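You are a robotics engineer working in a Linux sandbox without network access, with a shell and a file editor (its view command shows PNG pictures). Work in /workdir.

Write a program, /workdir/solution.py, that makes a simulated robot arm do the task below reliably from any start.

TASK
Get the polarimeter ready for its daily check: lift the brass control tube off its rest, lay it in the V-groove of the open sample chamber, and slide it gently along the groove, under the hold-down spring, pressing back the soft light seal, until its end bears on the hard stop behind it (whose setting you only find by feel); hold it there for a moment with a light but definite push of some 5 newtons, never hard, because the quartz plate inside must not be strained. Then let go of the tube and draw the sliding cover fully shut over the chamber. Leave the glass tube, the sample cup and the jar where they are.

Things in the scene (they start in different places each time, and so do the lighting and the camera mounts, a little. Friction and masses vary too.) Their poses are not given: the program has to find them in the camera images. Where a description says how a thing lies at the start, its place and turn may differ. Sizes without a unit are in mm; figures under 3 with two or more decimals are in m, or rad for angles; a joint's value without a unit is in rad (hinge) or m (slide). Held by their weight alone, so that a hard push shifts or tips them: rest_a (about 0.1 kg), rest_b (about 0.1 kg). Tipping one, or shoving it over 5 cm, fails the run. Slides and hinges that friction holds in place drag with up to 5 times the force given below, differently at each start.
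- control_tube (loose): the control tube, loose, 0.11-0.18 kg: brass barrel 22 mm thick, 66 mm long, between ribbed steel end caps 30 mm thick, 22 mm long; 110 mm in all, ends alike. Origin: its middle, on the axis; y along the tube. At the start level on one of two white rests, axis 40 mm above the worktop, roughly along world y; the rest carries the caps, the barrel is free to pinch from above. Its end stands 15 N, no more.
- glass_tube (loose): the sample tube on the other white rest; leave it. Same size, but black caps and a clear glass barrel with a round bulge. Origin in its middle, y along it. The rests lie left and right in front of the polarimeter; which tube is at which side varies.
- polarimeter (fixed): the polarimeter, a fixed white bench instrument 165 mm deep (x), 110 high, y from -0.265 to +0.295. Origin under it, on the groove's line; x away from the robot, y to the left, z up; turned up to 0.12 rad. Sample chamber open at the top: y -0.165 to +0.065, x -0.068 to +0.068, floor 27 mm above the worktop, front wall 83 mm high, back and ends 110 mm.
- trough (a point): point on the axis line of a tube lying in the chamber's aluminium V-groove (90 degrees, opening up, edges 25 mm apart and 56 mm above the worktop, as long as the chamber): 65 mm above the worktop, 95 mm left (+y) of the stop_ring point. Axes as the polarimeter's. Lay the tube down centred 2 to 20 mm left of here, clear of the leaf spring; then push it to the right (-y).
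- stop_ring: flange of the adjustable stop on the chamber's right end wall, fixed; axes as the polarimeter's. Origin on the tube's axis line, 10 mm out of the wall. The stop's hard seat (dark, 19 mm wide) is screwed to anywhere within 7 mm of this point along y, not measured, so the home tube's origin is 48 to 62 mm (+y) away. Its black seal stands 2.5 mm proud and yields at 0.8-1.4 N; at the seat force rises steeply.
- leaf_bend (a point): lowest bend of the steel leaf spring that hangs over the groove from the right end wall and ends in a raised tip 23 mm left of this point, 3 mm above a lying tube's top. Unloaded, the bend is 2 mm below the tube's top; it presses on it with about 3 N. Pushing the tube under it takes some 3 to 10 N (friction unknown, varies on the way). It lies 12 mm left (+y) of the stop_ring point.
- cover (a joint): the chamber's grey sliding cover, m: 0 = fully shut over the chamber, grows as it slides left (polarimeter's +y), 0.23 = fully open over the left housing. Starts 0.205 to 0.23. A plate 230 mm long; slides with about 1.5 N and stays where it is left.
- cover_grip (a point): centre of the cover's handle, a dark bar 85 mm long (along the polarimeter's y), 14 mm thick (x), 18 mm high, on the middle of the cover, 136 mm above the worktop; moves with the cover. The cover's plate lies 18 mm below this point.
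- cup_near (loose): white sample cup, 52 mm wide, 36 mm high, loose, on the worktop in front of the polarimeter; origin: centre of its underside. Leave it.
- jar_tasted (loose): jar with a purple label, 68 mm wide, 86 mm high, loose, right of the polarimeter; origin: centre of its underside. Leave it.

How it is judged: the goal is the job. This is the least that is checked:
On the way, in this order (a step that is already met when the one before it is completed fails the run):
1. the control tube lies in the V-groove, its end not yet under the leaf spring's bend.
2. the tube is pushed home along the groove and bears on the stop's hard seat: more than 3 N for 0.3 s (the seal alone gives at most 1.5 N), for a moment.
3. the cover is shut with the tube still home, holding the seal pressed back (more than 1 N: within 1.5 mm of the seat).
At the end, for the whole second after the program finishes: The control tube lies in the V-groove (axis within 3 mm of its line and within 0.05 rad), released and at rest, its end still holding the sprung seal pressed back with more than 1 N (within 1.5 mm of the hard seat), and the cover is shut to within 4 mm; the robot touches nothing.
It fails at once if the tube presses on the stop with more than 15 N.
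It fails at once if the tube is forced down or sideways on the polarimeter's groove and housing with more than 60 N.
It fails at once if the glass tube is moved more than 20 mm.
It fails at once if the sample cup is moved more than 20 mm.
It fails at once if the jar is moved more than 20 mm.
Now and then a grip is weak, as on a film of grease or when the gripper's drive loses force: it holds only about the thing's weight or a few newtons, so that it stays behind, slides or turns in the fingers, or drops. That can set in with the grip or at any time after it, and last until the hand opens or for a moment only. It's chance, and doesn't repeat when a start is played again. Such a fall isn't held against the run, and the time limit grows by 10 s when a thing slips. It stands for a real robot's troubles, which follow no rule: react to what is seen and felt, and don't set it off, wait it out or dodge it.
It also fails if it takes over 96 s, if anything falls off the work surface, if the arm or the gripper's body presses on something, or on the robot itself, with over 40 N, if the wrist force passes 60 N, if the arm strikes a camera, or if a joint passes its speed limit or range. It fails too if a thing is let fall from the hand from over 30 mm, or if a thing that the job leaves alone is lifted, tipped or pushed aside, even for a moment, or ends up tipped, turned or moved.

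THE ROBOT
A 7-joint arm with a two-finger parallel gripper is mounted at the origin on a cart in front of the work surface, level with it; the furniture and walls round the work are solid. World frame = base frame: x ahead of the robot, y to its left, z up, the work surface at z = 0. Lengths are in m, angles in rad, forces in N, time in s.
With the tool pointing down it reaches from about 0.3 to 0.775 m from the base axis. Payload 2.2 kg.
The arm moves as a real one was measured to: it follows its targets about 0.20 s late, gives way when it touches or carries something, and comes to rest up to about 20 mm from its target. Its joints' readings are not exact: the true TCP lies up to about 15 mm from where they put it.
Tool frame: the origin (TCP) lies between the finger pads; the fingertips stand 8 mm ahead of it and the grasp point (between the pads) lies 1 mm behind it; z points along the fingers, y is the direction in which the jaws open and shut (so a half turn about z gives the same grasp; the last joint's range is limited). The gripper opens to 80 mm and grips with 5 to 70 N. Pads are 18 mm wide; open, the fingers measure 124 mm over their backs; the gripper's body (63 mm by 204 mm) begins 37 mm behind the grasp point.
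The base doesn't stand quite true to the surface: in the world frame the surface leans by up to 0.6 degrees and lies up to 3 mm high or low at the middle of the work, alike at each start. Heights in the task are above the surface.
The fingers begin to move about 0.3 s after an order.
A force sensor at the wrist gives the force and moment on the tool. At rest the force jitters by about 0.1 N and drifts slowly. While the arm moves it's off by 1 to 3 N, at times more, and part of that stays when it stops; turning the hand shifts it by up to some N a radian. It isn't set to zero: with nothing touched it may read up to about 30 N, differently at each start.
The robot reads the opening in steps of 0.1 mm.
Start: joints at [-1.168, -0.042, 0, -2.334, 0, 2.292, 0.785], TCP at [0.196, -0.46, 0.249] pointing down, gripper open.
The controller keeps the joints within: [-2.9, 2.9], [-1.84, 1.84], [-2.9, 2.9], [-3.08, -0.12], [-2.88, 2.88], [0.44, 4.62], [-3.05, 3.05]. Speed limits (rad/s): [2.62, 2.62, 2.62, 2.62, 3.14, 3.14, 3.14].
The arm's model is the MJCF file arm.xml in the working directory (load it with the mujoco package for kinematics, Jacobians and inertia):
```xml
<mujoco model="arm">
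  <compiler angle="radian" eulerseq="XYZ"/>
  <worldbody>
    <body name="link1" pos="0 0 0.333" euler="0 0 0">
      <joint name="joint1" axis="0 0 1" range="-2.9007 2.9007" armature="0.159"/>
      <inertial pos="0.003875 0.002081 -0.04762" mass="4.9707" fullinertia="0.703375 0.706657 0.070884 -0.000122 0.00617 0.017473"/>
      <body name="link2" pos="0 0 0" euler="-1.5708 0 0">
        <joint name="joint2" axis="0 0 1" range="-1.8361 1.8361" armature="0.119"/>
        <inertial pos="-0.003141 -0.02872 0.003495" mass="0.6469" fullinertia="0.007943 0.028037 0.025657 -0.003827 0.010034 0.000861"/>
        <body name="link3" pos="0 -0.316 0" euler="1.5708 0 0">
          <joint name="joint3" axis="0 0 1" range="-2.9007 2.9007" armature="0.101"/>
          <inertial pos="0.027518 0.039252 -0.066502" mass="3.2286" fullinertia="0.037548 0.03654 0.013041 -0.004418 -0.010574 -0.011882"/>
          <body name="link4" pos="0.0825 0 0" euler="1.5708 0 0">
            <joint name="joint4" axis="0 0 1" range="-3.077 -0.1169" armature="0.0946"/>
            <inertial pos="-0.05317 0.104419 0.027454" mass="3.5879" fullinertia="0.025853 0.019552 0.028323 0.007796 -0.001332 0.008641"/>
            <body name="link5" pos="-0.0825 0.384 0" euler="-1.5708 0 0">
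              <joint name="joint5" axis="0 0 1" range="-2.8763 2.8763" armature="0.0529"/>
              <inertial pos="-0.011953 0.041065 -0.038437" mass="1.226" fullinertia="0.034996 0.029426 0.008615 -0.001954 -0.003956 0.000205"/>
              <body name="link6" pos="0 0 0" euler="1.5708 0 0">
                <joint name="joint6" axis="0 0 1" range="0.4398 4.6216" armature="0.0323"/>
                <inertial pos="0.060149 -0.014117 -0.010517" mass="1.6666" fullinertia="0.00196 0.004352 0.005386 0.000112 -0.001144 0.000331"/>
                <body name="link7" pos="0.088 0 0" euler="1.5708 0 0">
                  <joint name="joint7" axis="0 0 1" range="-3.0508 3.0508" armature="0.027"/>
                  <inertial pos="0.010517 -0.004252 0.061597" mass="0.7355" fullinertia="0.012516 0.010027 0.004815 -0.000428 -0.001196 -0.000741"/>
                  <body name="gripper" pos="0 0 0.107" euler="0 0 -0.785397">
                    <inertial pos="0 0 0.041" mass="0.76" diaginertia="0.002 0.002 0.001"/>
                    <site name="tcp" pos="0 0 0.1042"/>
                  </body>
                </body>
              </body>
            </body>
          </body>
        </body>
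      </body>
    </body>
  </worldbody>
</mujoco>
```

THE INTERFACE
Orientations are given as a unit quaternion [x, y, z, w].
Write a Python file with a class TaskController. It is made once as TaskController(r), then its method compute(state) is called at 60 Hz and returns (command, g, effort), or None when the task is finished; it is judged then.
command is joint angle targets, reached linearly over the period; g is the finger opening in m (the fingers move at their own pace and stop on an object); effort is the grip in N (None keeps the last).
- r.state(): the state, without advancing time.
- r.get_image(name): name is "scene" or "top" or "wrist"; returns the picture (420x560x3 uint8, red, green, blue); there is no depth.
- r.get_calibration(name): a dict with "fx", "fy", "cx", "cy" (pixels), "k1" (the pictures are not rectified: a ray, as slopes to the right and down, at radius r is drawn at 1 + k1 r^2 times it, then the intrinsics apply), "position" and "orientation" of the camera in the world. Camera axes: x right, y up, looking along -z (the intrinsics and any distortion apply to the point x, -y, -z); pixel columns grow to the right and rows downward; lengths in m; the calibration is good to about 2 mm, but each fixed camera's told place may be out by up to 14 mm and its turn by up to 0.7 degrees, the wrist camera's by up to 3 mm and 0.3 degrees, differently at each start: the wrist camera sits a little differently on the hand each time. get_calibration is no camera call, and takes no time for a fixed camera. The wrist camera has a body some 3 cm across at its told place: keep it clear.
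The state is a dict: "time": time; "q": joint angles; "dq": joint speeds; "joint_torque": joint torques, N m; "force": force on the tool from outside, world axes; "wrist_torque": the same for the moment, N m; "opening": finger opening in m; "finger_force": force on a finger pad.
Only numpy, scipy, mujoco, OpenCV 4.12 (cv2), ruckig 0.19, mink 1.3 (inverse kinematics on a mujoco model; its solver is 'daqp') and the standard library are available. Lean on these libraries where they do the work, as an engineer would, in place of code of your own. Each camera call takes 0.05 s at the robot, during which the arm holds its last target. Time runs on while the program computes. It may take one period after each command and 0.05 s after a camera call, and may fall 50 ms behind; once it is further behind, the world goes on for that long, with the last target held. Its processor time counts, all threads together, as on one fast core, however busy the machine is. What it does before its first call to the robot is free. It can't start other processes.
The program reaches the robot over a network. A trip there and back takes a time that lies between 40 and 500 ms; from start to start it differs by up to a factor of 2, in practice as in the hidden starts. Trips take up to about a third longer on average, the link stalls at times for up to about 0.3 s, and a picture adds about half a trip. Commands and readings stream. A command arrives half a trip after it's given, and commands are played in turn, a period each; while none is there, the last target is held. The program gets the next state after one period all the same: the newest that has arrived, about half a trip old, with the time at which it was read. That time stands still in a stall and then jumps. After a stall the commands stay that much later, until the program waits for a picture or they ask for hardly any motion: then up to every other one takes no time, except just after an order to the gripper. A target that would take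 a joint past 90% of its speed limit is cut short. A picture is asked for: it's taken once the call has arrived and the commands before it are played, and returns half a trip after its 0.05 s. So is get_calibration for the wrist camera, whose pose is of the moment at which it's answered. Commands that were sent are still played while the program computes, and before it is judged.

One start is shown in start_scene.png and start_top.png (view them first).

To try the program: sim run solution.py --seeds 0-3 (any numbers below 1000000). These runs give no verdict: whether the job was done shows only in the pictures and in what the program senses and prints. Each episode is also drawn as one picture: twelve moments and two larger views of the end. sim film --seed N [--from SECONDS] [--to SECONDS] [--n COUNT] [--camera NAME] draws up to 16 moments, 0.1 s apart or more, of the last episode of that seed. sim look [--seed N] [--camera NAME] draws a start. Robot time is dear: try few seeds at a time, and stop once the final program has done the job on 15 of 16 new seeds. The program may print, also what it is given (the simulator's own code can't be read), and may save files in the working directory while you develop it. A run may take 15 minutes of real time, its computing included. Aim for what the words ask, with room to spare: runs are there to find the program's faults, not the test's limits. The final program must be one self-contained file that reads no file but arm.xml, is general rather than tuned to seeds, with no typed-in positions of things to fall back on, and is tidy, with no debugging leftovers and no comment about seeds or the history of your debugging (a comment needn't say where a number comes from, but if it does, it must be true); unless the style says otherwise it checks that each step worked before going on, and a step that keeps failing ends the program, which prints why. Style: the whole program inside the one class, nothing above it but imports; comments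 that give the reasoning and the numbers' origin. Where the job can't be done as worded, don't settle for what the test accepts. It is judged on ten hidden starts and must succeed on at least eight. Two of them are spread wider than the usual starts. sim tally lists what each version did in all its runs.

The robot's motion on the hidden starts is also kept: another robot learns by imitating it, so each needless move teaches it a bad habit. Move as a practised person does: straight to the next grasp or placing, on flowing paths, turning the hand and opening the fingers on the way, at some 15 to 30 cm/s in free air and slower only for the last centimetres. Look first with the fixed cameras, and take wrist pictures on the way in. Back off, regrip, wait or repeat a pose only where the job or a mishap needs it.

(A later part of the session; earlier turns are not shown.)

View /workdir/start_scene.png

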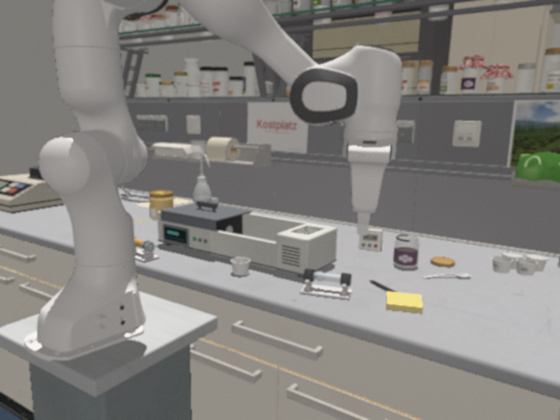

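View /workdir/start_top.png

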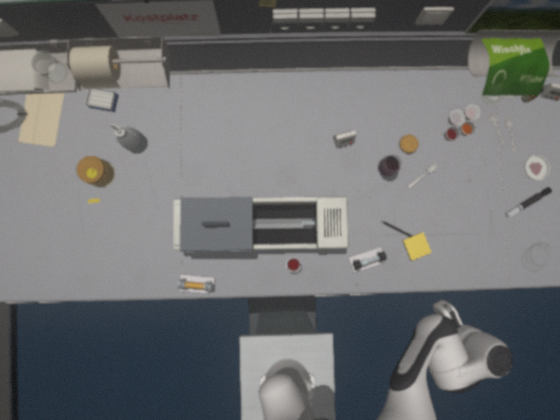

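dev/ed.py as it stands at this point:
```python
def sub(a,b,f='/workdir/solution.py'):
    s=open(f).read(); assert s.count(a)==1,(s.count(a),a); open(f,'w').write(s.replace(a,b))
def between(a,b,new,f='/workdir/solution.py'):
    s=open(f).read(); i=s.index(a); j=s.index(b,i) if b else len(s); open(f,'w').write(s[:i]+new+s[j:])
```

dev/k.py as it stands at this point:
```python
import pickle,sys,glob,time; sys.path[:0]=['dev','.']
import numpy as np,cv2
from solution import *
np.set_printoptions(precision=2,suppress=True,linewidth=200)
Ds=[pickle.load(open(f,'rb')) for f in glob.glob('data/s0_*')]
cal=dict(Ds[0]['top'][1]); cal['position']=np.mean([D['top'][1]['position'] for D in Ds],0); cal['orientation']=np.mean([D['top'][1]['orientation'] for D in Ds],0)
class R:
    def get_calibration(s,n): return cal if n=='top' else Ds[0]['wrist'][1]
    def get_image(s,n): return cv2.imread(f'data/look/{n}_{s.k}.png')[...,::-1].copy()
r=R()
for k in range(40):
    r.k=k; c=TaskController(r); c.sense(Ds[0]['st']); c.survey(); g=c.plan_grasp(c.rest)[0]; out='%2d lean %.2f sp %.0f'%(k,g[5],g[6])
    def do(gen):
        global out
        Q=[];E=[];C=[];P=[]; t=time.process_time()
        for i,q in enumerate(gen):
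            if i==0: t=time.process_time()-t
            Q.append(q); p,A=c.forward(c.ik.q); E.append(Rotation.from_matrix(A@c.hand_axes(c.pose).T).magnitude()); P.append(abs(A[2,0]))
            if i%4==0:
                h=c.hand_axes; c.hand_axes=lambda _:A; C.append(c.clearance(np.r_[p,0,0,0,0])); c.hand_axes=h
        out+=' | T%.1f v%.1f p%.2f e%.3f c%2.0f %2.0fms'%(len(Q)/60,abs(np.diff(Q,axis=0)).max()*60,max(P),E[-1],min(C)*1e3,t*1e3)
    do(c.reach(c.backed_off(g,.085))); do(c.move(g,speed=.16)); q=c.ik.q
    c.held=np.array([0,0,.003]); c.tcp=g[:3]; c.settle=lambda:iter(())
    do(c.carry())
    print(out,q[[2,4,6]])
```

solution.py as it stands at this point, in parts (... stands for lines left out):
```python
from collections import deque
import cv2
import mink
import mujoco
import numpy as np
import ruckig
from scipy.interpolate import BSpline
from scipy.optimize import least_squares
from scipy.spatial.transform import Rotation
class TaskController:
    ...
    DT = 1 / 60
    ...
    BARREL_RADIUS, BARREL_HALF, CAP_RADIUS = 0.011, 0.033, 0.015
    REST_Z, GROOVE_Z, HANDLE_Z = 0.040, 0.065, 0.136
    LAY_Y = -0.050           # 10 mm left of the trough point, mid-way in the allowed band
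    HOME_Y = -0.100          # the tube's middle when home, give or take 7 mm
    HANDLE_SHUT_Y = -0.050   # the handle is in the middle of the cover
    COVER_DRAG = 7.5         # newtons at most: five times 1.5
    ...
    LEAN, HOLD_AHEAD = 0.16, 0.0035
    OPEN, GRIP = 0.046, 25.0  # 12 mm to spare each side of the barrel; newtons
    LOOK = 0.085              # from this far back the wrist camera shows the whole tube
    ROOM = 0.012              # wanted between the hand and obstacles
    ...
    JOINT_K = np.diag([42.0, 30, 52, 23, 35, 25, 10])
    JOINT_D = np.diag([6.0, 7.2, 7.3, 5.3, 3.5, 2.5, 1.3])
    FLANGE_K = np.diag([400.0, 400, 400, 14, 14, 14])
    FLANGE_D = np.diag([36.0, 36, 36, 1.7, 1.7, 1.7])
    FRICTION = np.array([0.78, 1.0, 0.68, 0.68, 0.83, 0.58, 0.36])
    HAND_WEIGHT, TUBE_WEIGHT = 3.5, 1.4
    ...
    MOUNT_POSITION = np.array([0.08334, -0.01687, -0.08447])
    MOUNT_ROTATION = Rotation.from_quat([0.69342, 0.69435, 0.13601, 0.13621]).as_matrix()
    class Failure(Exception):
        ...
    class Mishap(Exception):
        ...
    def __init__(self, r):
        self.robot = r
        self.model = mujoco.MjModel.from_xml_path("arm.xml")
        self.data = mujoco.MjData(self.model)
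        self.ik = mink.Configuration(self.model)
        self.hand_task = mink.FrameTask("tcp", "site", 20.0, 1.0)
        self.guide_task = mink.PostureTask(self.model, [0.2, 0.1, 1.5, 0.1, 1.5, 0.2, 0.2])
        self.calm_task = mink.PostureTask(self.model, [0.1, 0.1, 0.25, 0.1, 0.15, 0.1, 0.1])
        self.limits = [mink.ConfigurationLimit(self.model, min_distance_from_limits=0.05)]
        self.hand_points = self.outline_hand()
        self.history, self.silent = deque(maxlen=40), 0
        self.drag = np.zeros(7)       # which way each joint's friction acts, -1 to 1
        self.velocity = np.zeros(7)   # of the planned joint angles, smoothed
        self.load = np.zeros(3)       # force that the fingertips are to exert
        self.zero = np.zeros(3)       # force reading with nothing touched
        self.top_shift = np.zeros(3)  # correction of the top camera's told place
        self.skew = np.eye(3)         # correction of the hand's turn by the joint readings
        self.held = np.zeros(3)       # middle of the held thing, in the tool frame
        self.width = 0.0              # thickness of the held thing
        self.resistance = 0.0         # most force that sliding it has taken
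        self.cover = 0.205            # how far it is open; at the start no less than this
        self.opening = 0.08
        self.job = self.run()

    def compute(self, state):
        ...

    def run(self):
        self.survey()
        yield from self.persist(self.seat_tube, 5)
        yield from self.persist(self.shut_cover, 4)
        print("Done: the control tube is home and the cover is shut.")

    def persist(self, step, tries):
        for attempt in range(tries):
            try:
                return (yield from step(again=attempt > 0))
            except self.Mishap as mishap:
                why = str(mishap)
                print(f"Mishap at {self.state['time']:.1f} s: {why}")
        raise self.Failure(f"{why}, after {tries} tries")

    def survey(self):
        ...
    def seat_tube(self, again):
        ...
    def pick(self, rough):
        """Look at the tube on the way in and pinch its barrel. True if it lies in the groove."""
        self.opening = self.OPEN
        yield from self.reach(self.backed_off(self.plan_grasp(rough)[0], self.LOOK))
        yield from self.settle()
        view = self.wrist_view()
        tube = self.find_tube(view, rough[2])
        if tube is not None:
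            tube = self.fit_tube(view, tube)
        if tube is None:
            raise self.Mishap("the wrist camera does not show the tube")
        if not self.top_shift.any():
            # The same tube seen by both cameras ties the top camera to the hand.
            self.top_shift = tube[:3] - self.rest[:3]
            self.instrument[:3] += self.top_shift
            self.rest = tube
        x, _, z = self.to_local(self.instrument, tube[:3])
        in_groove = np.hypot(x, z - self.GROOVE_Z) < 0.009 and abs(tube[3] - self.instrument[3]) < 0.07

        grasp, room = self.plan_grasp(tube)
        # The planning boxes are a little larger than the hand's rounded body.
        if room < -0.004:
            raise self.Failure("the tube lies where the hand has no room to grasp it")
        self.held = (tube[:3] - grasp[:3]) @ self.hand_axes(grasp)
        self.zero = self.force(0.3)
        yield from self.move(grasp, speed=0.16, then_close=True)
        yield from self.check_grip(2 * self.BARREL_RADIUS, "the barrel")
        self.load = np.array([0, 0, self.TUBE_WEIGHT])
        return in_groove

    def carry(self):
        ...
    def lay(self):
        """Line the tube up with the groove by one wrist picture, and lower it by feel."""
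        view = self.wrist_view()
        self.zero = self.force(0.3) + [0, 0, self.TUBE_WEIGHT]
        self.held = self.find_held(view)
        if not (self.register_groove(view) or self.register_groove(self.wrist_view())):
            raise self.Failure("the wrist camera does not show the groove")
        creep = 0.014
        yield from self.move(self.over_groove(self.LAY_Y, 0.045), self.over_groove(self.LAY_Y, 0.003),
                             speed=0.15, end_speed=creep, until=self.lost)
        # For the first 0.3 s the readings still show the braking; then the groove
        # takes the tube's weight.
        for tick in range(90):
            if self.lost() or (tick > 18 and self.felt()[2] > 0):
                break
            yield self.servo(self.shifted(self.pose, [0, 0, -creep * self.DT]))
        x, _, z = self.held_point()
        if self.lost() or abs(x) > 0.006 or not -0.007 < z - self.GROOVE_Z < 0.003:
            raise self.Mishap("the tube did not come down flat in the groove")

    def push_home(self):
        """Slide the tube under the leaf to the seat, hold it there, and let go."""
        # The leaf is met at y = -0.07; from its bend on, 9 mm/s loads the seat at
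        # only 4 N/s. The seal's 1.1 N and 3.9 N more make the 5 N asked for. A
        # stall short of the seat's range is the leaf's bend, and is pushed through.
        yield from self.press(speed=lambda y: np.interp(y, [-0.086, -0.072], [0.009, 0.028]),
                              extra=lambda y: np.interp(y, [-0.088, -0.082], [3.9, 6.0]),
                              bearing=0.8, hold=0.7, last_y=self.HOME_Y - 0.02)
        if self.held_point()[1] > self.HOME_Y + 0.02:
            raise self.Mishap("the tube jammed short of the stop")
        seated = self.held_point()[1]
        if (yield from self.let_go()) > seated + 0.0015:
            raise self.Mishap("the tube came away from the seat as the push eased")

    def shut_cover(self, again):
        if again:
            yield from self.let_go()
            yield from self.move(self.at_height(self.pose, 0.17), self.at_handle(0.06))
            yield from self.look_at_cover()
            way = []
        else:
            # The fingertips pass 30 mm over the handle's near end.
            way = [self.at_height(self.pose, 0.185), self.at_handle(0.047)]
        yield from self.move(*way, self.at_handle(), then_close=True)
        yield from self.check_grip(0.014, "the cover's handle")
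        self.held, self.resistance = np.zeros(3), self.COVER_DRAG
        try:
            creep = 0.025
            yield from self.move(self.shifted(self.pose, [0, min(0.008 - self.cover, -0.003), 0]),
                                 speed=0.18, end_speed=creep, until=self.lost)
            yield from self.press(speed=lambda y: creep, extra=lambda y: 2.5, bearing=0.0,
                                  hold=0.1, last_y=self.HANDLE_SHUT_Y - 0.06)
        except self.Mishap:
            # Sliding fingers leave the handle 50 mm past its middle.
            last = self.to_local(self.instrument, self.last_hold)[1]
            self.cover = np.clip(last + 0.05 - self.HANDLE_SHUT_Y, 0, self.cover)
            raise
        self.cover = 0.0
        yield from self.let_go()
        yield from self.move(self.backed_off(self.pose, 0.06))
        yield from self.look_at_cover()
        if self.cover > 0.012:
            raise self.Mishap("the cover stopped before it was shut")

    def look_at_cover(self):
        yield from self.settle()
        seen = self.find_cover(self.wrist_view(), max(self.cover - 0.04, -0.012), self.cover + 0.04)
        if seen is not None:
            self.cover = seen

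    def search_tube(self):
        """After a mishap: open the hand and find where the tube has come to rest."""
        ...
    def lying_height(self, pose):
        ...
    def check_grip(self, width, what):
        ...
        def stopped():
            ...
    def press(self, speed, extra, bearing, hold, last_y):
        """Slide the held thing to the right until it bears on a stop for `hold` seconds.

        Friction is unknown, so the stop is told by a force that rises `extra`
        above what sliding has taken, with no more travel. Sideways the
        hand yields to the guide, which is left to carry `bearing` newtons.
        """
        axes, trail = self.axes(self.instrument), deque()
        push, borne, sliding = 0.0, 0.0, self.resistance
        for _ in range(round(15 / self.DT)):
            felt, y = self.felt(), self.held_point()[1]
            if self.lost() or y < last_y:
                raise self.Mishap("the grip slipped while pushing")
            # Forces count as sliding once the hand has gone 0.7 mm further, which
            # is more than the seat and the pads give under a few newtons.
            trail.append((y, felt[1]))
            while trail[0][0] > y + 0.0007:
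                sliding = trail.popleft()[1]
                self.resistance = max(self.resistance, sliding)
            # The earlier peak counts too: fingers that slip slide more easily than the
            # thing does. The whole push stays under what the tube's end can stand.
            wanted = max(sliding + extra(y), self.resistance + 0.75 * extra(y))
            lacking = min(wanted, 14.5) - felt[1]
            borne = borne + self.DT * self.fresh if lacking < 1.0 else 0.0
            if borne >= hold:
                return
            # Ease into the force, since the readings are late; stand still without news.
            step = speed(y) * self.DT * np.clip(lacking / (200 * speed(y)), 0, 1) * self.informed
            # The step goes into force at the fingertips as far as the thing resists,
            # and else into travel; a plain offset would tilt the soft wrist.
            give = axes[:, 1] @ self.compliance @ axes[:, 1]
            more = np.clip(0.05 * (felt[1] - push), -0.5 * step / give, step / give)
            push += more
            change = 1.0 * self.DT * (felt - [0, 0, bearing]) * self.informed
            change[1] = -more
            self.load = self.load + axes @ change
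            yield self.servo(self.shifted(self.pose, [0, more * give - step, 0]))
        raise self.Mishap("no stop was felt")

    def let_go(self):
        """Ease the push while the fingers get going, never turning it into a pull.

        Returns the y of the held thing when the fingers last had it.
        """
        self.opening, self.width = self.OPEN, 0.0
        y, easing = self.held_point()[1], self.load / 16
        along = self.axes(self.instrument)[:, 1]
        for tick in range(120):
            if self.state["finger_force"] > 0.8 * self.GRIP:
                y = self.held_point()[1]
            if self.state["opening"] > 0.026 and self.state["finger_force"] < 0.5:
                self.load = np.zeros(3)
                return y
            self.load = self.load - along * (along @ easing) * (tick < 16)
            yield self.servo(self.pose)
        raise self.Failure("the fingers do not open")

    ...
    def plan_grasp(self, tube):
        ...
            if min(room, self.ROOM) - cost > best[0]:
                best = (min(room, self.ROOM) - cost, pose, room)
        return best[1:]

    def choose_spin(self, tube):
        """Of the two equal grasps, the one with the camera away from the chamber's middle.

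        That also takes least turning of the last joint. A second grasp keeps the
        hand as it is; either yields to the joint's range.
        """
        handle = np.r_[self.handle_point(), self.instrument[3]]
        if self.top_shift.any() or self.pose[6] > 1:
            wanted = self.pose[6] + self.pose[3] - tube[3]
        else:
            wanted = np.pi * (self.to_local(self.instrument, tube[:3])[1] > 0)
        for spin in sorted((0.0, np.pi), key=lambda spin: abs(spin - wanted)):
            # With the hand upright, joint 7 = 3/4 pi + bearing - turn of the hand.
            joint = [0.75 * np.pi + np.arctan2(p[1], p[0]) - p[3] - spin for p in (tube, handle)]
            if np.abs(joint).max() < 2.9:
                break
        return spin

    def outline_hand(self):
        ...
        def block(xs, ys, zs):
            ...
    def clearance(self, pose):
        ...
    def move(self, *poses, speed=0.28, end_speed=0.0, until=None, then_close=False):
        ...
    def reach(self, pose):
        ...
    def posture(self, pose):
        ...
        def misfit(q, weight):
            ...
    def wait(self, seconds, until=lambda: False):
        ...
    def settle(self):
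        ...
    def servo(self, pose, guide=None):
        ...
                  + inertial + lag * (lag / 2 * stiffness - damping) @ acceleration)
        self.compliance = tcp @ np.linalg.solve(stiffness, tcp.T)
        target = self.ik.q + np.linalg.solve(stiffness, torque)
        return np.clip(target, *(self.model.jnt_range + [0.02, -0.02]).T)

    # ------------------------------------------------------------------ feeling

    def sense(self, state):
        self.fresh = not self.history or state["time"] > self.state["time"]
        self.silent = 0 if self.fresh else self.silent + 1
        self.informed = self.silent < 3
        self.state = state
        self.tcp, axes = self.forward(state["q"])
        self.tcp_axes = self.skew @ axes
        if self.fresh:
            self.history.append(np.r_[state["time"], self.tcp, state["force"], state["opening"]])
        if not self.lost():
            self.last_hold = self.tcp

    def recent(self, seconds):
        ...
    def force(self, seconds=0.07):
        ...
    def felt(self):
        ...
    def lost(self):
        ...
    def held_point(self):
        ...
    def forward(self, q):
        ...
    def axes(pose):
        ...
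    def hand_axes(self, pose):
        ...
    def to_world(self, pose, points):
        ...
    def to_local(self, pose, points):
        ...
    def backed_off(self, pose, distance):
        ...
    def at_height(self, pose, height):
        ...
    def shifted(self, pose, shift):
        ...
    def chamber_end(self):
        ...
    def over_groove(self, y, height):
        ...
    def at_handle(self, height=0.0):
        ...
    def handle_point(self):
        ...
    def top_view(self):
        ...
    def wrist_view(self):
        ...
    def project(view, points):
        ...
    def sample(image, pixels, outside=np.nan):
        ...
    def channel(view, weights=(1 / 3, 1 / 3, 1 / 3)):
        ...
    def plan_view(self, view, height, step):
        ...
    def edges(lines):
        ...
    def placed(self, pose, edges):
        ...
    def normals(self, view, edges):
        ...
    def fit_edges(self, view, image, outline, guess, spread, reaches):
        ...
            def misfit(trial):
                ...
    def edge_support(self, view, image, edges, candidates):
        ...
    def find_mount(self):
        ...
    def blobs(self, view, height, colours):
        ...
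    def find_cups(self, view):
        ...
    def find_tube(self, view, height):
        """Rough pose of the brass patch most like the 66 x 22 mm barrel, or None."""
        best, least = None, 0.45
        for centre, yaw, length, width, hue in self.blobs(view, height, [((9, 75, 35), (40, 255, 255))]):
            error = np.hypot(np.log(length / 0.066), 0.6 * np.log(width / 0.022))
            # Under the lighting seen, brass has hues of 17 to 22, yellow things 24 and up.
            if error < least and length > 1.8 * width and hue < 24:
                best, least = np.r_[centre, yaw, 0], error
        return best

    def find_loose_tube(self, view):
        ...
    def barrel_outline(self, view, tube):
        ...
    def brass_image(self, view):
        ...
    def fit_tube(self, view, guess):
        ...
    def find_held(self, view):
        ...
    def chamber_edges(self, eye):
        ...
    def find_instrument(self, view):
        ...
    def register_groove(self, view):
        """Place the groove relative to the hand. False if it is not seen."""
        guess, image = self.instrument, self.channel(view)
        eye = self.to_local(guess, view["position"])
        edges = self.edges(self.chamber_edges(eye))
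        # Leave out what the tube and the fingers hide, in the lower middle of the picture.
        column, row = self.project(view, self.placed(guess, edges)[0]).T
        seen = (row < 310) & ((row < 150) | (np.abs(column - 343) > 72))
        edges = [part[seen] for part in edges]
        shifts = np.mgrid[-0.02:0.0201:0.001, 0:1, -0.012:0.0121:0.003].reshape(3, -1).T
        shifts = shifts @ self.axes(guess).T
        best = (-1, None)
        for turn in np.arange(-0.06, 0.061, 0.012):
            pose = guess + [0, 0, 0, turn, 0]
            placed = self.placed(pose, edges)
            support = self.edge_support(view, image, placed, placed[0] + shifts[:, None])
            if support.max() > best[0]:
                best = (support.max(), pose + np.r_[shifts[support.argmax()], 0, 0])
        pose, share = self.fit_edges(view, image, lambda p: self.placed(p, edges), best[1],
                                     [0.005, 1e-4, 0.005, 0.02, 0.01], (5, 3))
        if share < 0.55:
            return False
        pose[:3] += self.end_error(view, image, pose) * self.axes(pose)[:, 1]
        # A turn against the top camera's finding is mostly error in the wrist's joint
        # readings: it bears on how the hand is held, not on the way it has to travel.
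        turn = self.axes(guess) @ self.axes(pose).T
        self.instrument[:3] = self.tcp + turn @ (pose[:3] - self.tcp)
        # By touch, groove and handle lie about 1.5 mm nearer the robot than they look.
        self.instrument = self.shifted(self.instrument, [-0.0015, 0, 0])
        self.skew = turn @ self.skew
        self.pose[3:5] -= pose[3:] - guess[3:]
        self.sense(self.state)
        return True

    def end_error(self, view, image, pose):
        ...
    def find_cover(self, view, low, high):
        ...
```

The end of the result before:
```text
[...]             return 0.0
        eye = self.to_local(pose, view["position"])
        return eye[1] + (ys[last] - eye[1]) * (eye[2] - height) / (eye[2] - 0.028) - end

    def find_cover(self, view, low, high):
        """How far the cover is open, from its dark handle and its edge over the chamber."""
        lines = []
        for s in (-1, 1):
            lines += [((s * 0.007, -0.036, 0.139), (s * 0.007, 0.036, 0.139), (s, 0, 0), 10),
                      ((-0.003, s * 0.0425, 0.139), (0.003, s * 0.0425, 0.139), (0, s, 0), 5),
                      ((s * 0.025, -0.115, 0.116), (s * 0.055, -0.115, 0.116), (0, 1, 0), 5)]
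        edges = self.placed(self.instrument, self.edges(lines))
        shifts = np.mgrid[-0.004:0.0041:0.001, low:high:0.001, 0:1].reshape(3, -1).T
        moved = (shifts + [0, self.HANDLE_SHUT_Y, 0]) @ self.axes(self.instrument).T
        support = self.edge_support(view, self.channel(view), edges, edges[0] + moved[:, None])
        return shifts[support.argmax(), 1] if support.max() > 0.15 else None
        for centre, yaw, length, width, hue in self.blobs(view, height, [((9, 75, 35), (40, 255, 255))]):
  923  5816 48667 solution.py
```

```bash
cd /workdir; cat > dev/p11.py <<'E'
from ed import *
between('        best, least = None, 0.45','                best, least = np.r_','''        best, least, warm = None, 0.42, [((9, 75, 35), (40, 255, 255))]
        for centre, yaw, length, width, hue in self.blobs(view, height, warm):
            # In the pictures brass has hues of 17 to 22, yellow things 24 and up.
            error = np.linalg.norm([np.log(length / 0.066), 0.6 * np.log(width / 0.022),
                                    0.08 * max(hue - 22, 0)])
            if error < least and length > 1.8 * width:
''')
between('        # The leaf is met at','        yield from self.press(speed=lambda y: np','''        # The leaf is met near y = -0.08; from there on, 9 mm/s loads the seat at only
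        # some 4 N/s. The seal's 1.1 N and 3.9 N more make the 5 N asked for. A stall
        # short of the seat's range is the leaf's bend, and is pushed through.
''')
between('        if self.held_point()[1] > self.HOME_Y + 0.02','    def shut_cover','''        seated, push = self.held_point()[1], self.felt()[1]
        if seated > self.HOME_Y + 0.02:
            raise self.Mishap("the tube jammed short of the stop")
        if (yield from self.let_go()) > seated + 0.0015:
            raise self.Mishap("the tube came away from the seat as the push eased")
        print(f"Seat felt {1000 * (seated - self.HOME_Y):+.0f} mm from its middle setting; "
              f"pushed with {push:.1f} N, friction and seal took up to {self.resistance:.1f} N.")

''')
between('    def shut_cover','        yield from self.move(*way','''    def shut_cover(self, again):
        """Take the handle, draw the cover until its end stop is felt, and look that it is shut."""
        above = self.at_height(self.pose, max(0.185, self.pose[2] - self.instrument[2]))
        if again:
            yield from self.let_go()
            yield from self.move(above, self.at_handle(0.06))
            yield from self.look_at_cover()
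            way = []
        else:
            # Up out of the chamber, across with the fingertips above the handle, and down.
            way = [above, self.at_handle(0.047)]
''')
sub('''        if self.cover > 0.012:
''','''        # The picture is good to some 6 mm: it only guards against a false stop.
        if self.cover > 0.012:
''')
sub('''    def look_at_cover(self):
''','''    def look_at_cover(self):
        """Correct the cover's known opening by a wrist picture from above the handle."""
''')
sub('''    def persist(self, step, tries):
''','''    def persist(self, step, tries):
        """Do a step, afresh after each mishap; one that keeps failing ends the job."""
''')
sub("# The planning boxes are a little larger than the hand's rounded body.","# The arm is so soft that a brush of a few millimetres makes only a few newtons.")
sub("That also takes least turning of the last joint. A second grasp keeps the\n        hand as it is;","That mostly takes least turning of the last joint, too. A second grasp keeps\n        the hand as it is;")
sub('''            # Ease into the force, since the readings are late; stand still without news.
            step = speed(y) * self.DT * np.clip(lacking / (200 * speed(y)), 0, 1) * self.informed
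''','''            # The readings are late, so ease into the force at 5 mm/s for each newton
            # lacking, and stand still while the link brings no news.
            step = np.clip(0.005 * lacking, 0, speed(y)) * self.DT * self.informed
''')
sub('''            change = 1.0 * self.DT *''','''            # Stray forces across the way fade within about a second.
            change = self.DT *''')
sub('''        self.hand_task = mink''','''        # Position counts far more than turn. On long moves a guide posture holds the
        # twisting joints 3 and 5; otherwise the joints just move as little as they can.
        self.hand_task = mink''')
sub('''        x, _, z = self.held_point()
''','''        # A tube that has turned in the fingers, or missed the groove, touches too high.
        x, _, z = self.held_point()
''')
sub('''        shifts = np.mgrid[-0.02:0.0201''','''        # A coarse search first, for the placing that suits all four borders at once.
        shifts = np.mgrid[-0.02:0.0201''')
sub('''    def sense(self, state):
''','''    def sense(self, state):
        """Take in a state; in a stall of the link the same one comes again and again."""
''')
sub('''        y, easing = self.held_point()[1], self.load / 16
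        along = self.axes(self.instrument)[:, 1]
''','''        y, along = self.held_point()[1], self.axes(self.instrument)[:, 1]
        ticks = 16  # just under the 0.3 s that the fingers take to start
        easing = along * (along @ self.load) / ticks
''')
sub("along * (along @ easing) * (tick < 16)","easing * (tick < ticks)")
E
python dev/p11.py; OMP_NUM_THREADS=1 python dev/k.py | wc -l; sim run solution.py --seeds 1000-1007 | sed 's/(forces smoothed.*limit)//' | grep -v printed: | tee dev/final.txt
```

```text
40
seed 1000: ran (22.33 s)
  peaks : {'wrist_N': 10.84, 'joint_speed': 0.34}
    Seat felt +3 mm from its middle setting; pushed with 8.4 N, friction and seal took up to 4.6 N.
    Done: the control tube is home and the cover is shut.
seed 1001: ran (22.87 s)
  peaks : {'wrist_N': 9.07, 'joint_speed': 0.34}
    Seat felt -5 mm from its middle setting; pushed with 8.0 N, friction and seal took up to 4.2 N.
    Done: the control tube is home and the cover is shut.
seed 1002: ran (25.39 s)
  peaks : {'wrist_N': 10.2, 'joint_speed': 0.35}
    Seat felt -5 mm from its middle setting; pushed with 8.0 N, friction and seal took up to 4.2 N.
    Done: the control tube is home and the cover is shut.
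seed 1003: ran (21.58 s)
  peaks : {'wrist_N': 9.46, 'joint_speed': 0.49}
    Seat felt +8 mm from its middle setting; pushed with 8.3 N, friction and seal took up to 4.6 N.
    Done: the control tube is home and the cover is shut.
seed 1004: ran (25.15 s, 0.06 s of it while the program computed)
  peaks : {'wrist_N': 8.85, 'joint_speed': 0.25}
    Seat felt -4 mm from its middle setting; pushed with 8.7 N, friction and seal took up to 5.0 N.
    Done: the control tube is home and the cover is shut.
seed 1005: ran (25.31 s)
  peaks : {'wrist_N': 8.96, 'joint_speed': 0.4}
    Seat felt +3 mm from its middle setting; pushed with 9.3 N, friction and seal took up to 5.4 N.
    Done: the control tube is home and the cover is shut.
seed 1006: ran (22.18 s)
  peaks : {'wrist_N': 10.89, 'joint_speed': 0.51}
    Seat felt +3 mm from its middle setting; pushed with 7.9 N, friction and seal took up to 4.0 N.
    Done: the control tube is home and the cover is shut.
seed 1007: ran (24.82 s)
  peaks : {'wrist_N': 8.76, 'joint_speed': 0.51}
    Seat felt -2 mm from its middle setting; pushed with 8.9 N, friction and seal took up to 5.0 N.
    Done: the control tube is home and the cover is shut.
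seed 1000 drawn, picture: /workdir/pics/film_39_1000.png
seed 1001 drawn, picture: /workdir/pics/film_39_1001.png
seed 1002 drawn, picture: /workdir/pics/film_39_1002.png
seed 1003 drawn, picture: /workdir/pics/film_39_1003.png
seed 1004 drawn, picture: /workdir/pics/film_39_1004.png
seed 1005 drawn, picture: /workdir/pics/film_39_1005.png
seed 1006 drawn, picture: /workdir/pics/film_39_1006.png
seed 1007 drawn, picture: /workdir/pics/film_39_1007.png
8 run
```

View /workdir/pics/film_39_1007.png

```bash
cd /workdir; sim run solution.py --seeds 1008-1015 | sed 's/(forces smoothed.*limit)//' | grep -v printed: | tee -a dev/final.txt; f=$(sim film --seed 1003 --from 6 --to 14 --n 12 --camera wrist); echo $f; cp $(echo $f | grep -o '/workdir/[^ ]*png') pics/c.png
```

View /workdir/pics/c.png

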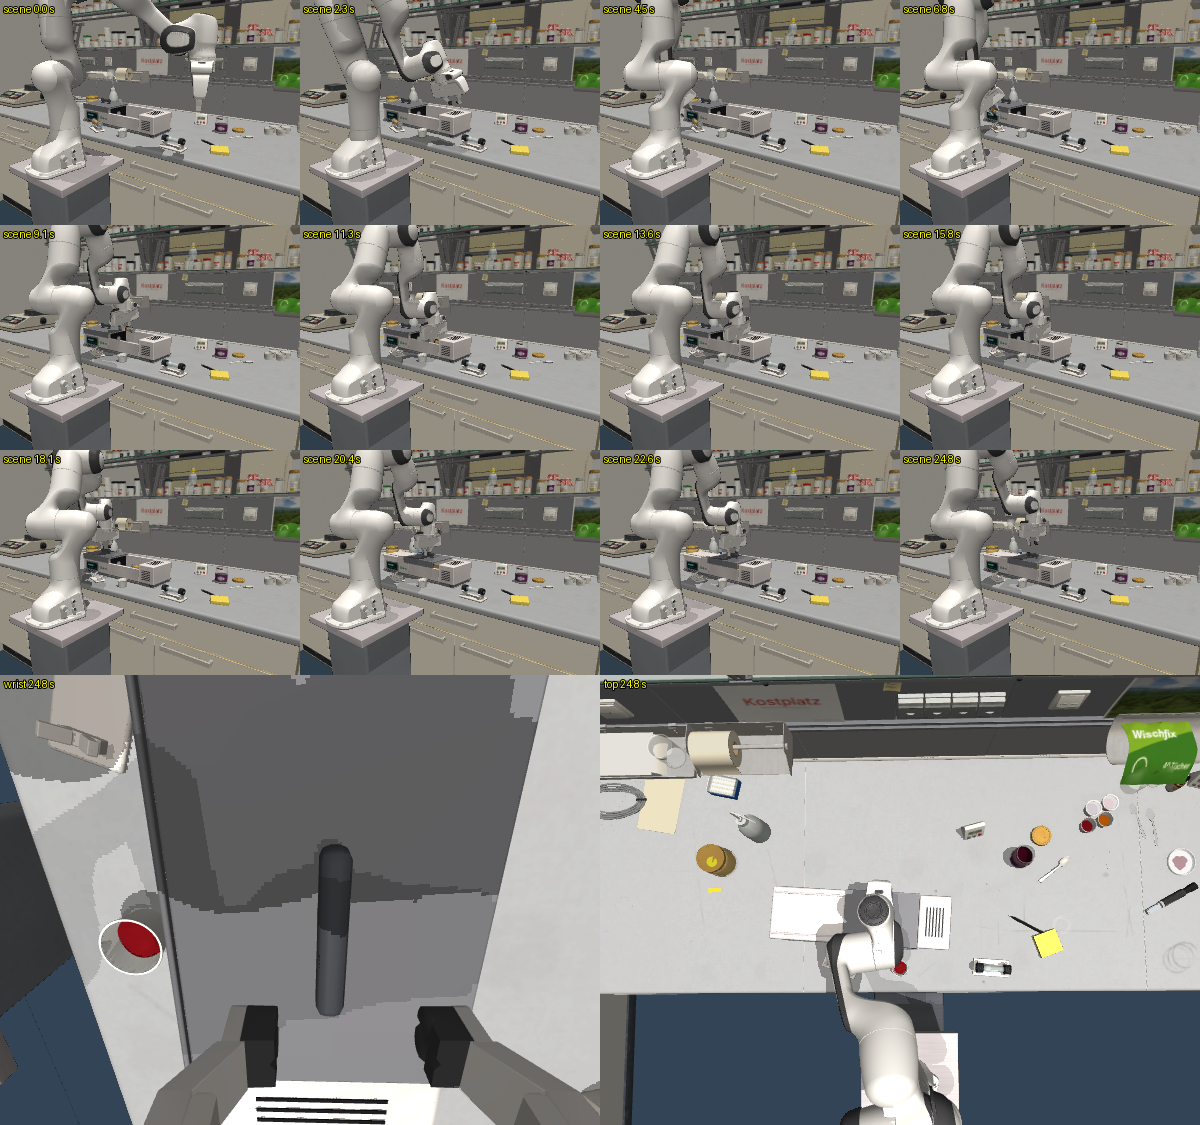

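```text
seed 1008: ran (26.07 s)
  peaks : {'wrist_N': 8.7, 'joint_speed': 0.34}
    Seat felt -5 mm from its middle setting; pushed with 8.1 N, friction and seal took up to 4.3 N.
    Done: the control tube is home and the cover is shut.
seed 1009: ran (24.37 s)
  peaks : {'wrist_N': 8.92, 'joint_speed': 0.25}
    Seat felt +8 mm from its middle setting; pushed with 8.5 N, friction and seal took up to 4.6 N.
    Done: the control tube is home and the cover is shut.
seed 1010: ran (26.57 s)
  peaks : {'wrist_N': 8.87, 'joint_speed': 0.25}
    Seat felt -6 mm from its middle setting; pushed with 8.7 N, friction and seal took up to 4.8 N.
    Done: the control tube is home and the cover is shut.
seed 1011: ran (25.57 s)
  peaks : {'wrist_N': 8.72, 'joint_speed': 0.25}
    Seat felt +3 mm from its middle setting; pushed with 8.1 N, friction and seal took up to 4.2 N.
    Done: the control tube is home and the cover is shut.
seed 1012: ran (26.32 s)
  peaks : {'wrist_N': 9.09, 'joint_speed': 0.31}
    Seat felt -7 mm from its middle setting; pushed with 8.5 N, friction and seal took up to 4.6 N.
    Done: the control tube is home and the cover is shut.
seed 1013: ran (23.07 s)
  peaks : {'wrist_N': 9.25, 'joint_speed': 0.31}
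    Seat felt -1 mm from its middle setting; pushed with 8.8 N, friction and seal took up to 5.0 N.
    Done: the control tube is home and the cover is shut.
seed 1014: ran (27.6 s)
  peaks : {'wrist_N': 8.75, 'joint_speed': 0.25}
    Seat felt -20 mm from its middle setting; pushed with 8.2 N, friction and seal took up to 4.3 N.
    Done: the control tube is home and the cover is shut.
seed 1015: ran (23.79 s)
  peaks : {'wrist_N': 9.61, 'joint_speed': 0.44}
    Seat felt +6 mm from its middle setting; pushed with 8.5 N, friction and seal took up to 4.7 N.
    Done: the control tube is home and the cover is shut.
seed 1008 drawn, picture: /workdir/pics/film_47_1008.png
seed 1009 drawn, picture: /workdir/pics/film_47_1009.png
seed 1010 drawn, picture: /workdir/pics/film_47_1010.png
seed 1011 drawn, picture: /workdir/pics/film_47_1011.png
seed 1012 drawn, picture: /workdir/pics/film_47_1012.png
seed 1013 drawn, picture: /workdir/pics/film_47_1013.png
seed 1014 drawn, picture: /workdir/pics/film_47_1014.png
seed 1015 drawn, picture: /workdir/pics/film_47_1015.png
8 run
picture: /workdir/pics/part_0_1003.png
```

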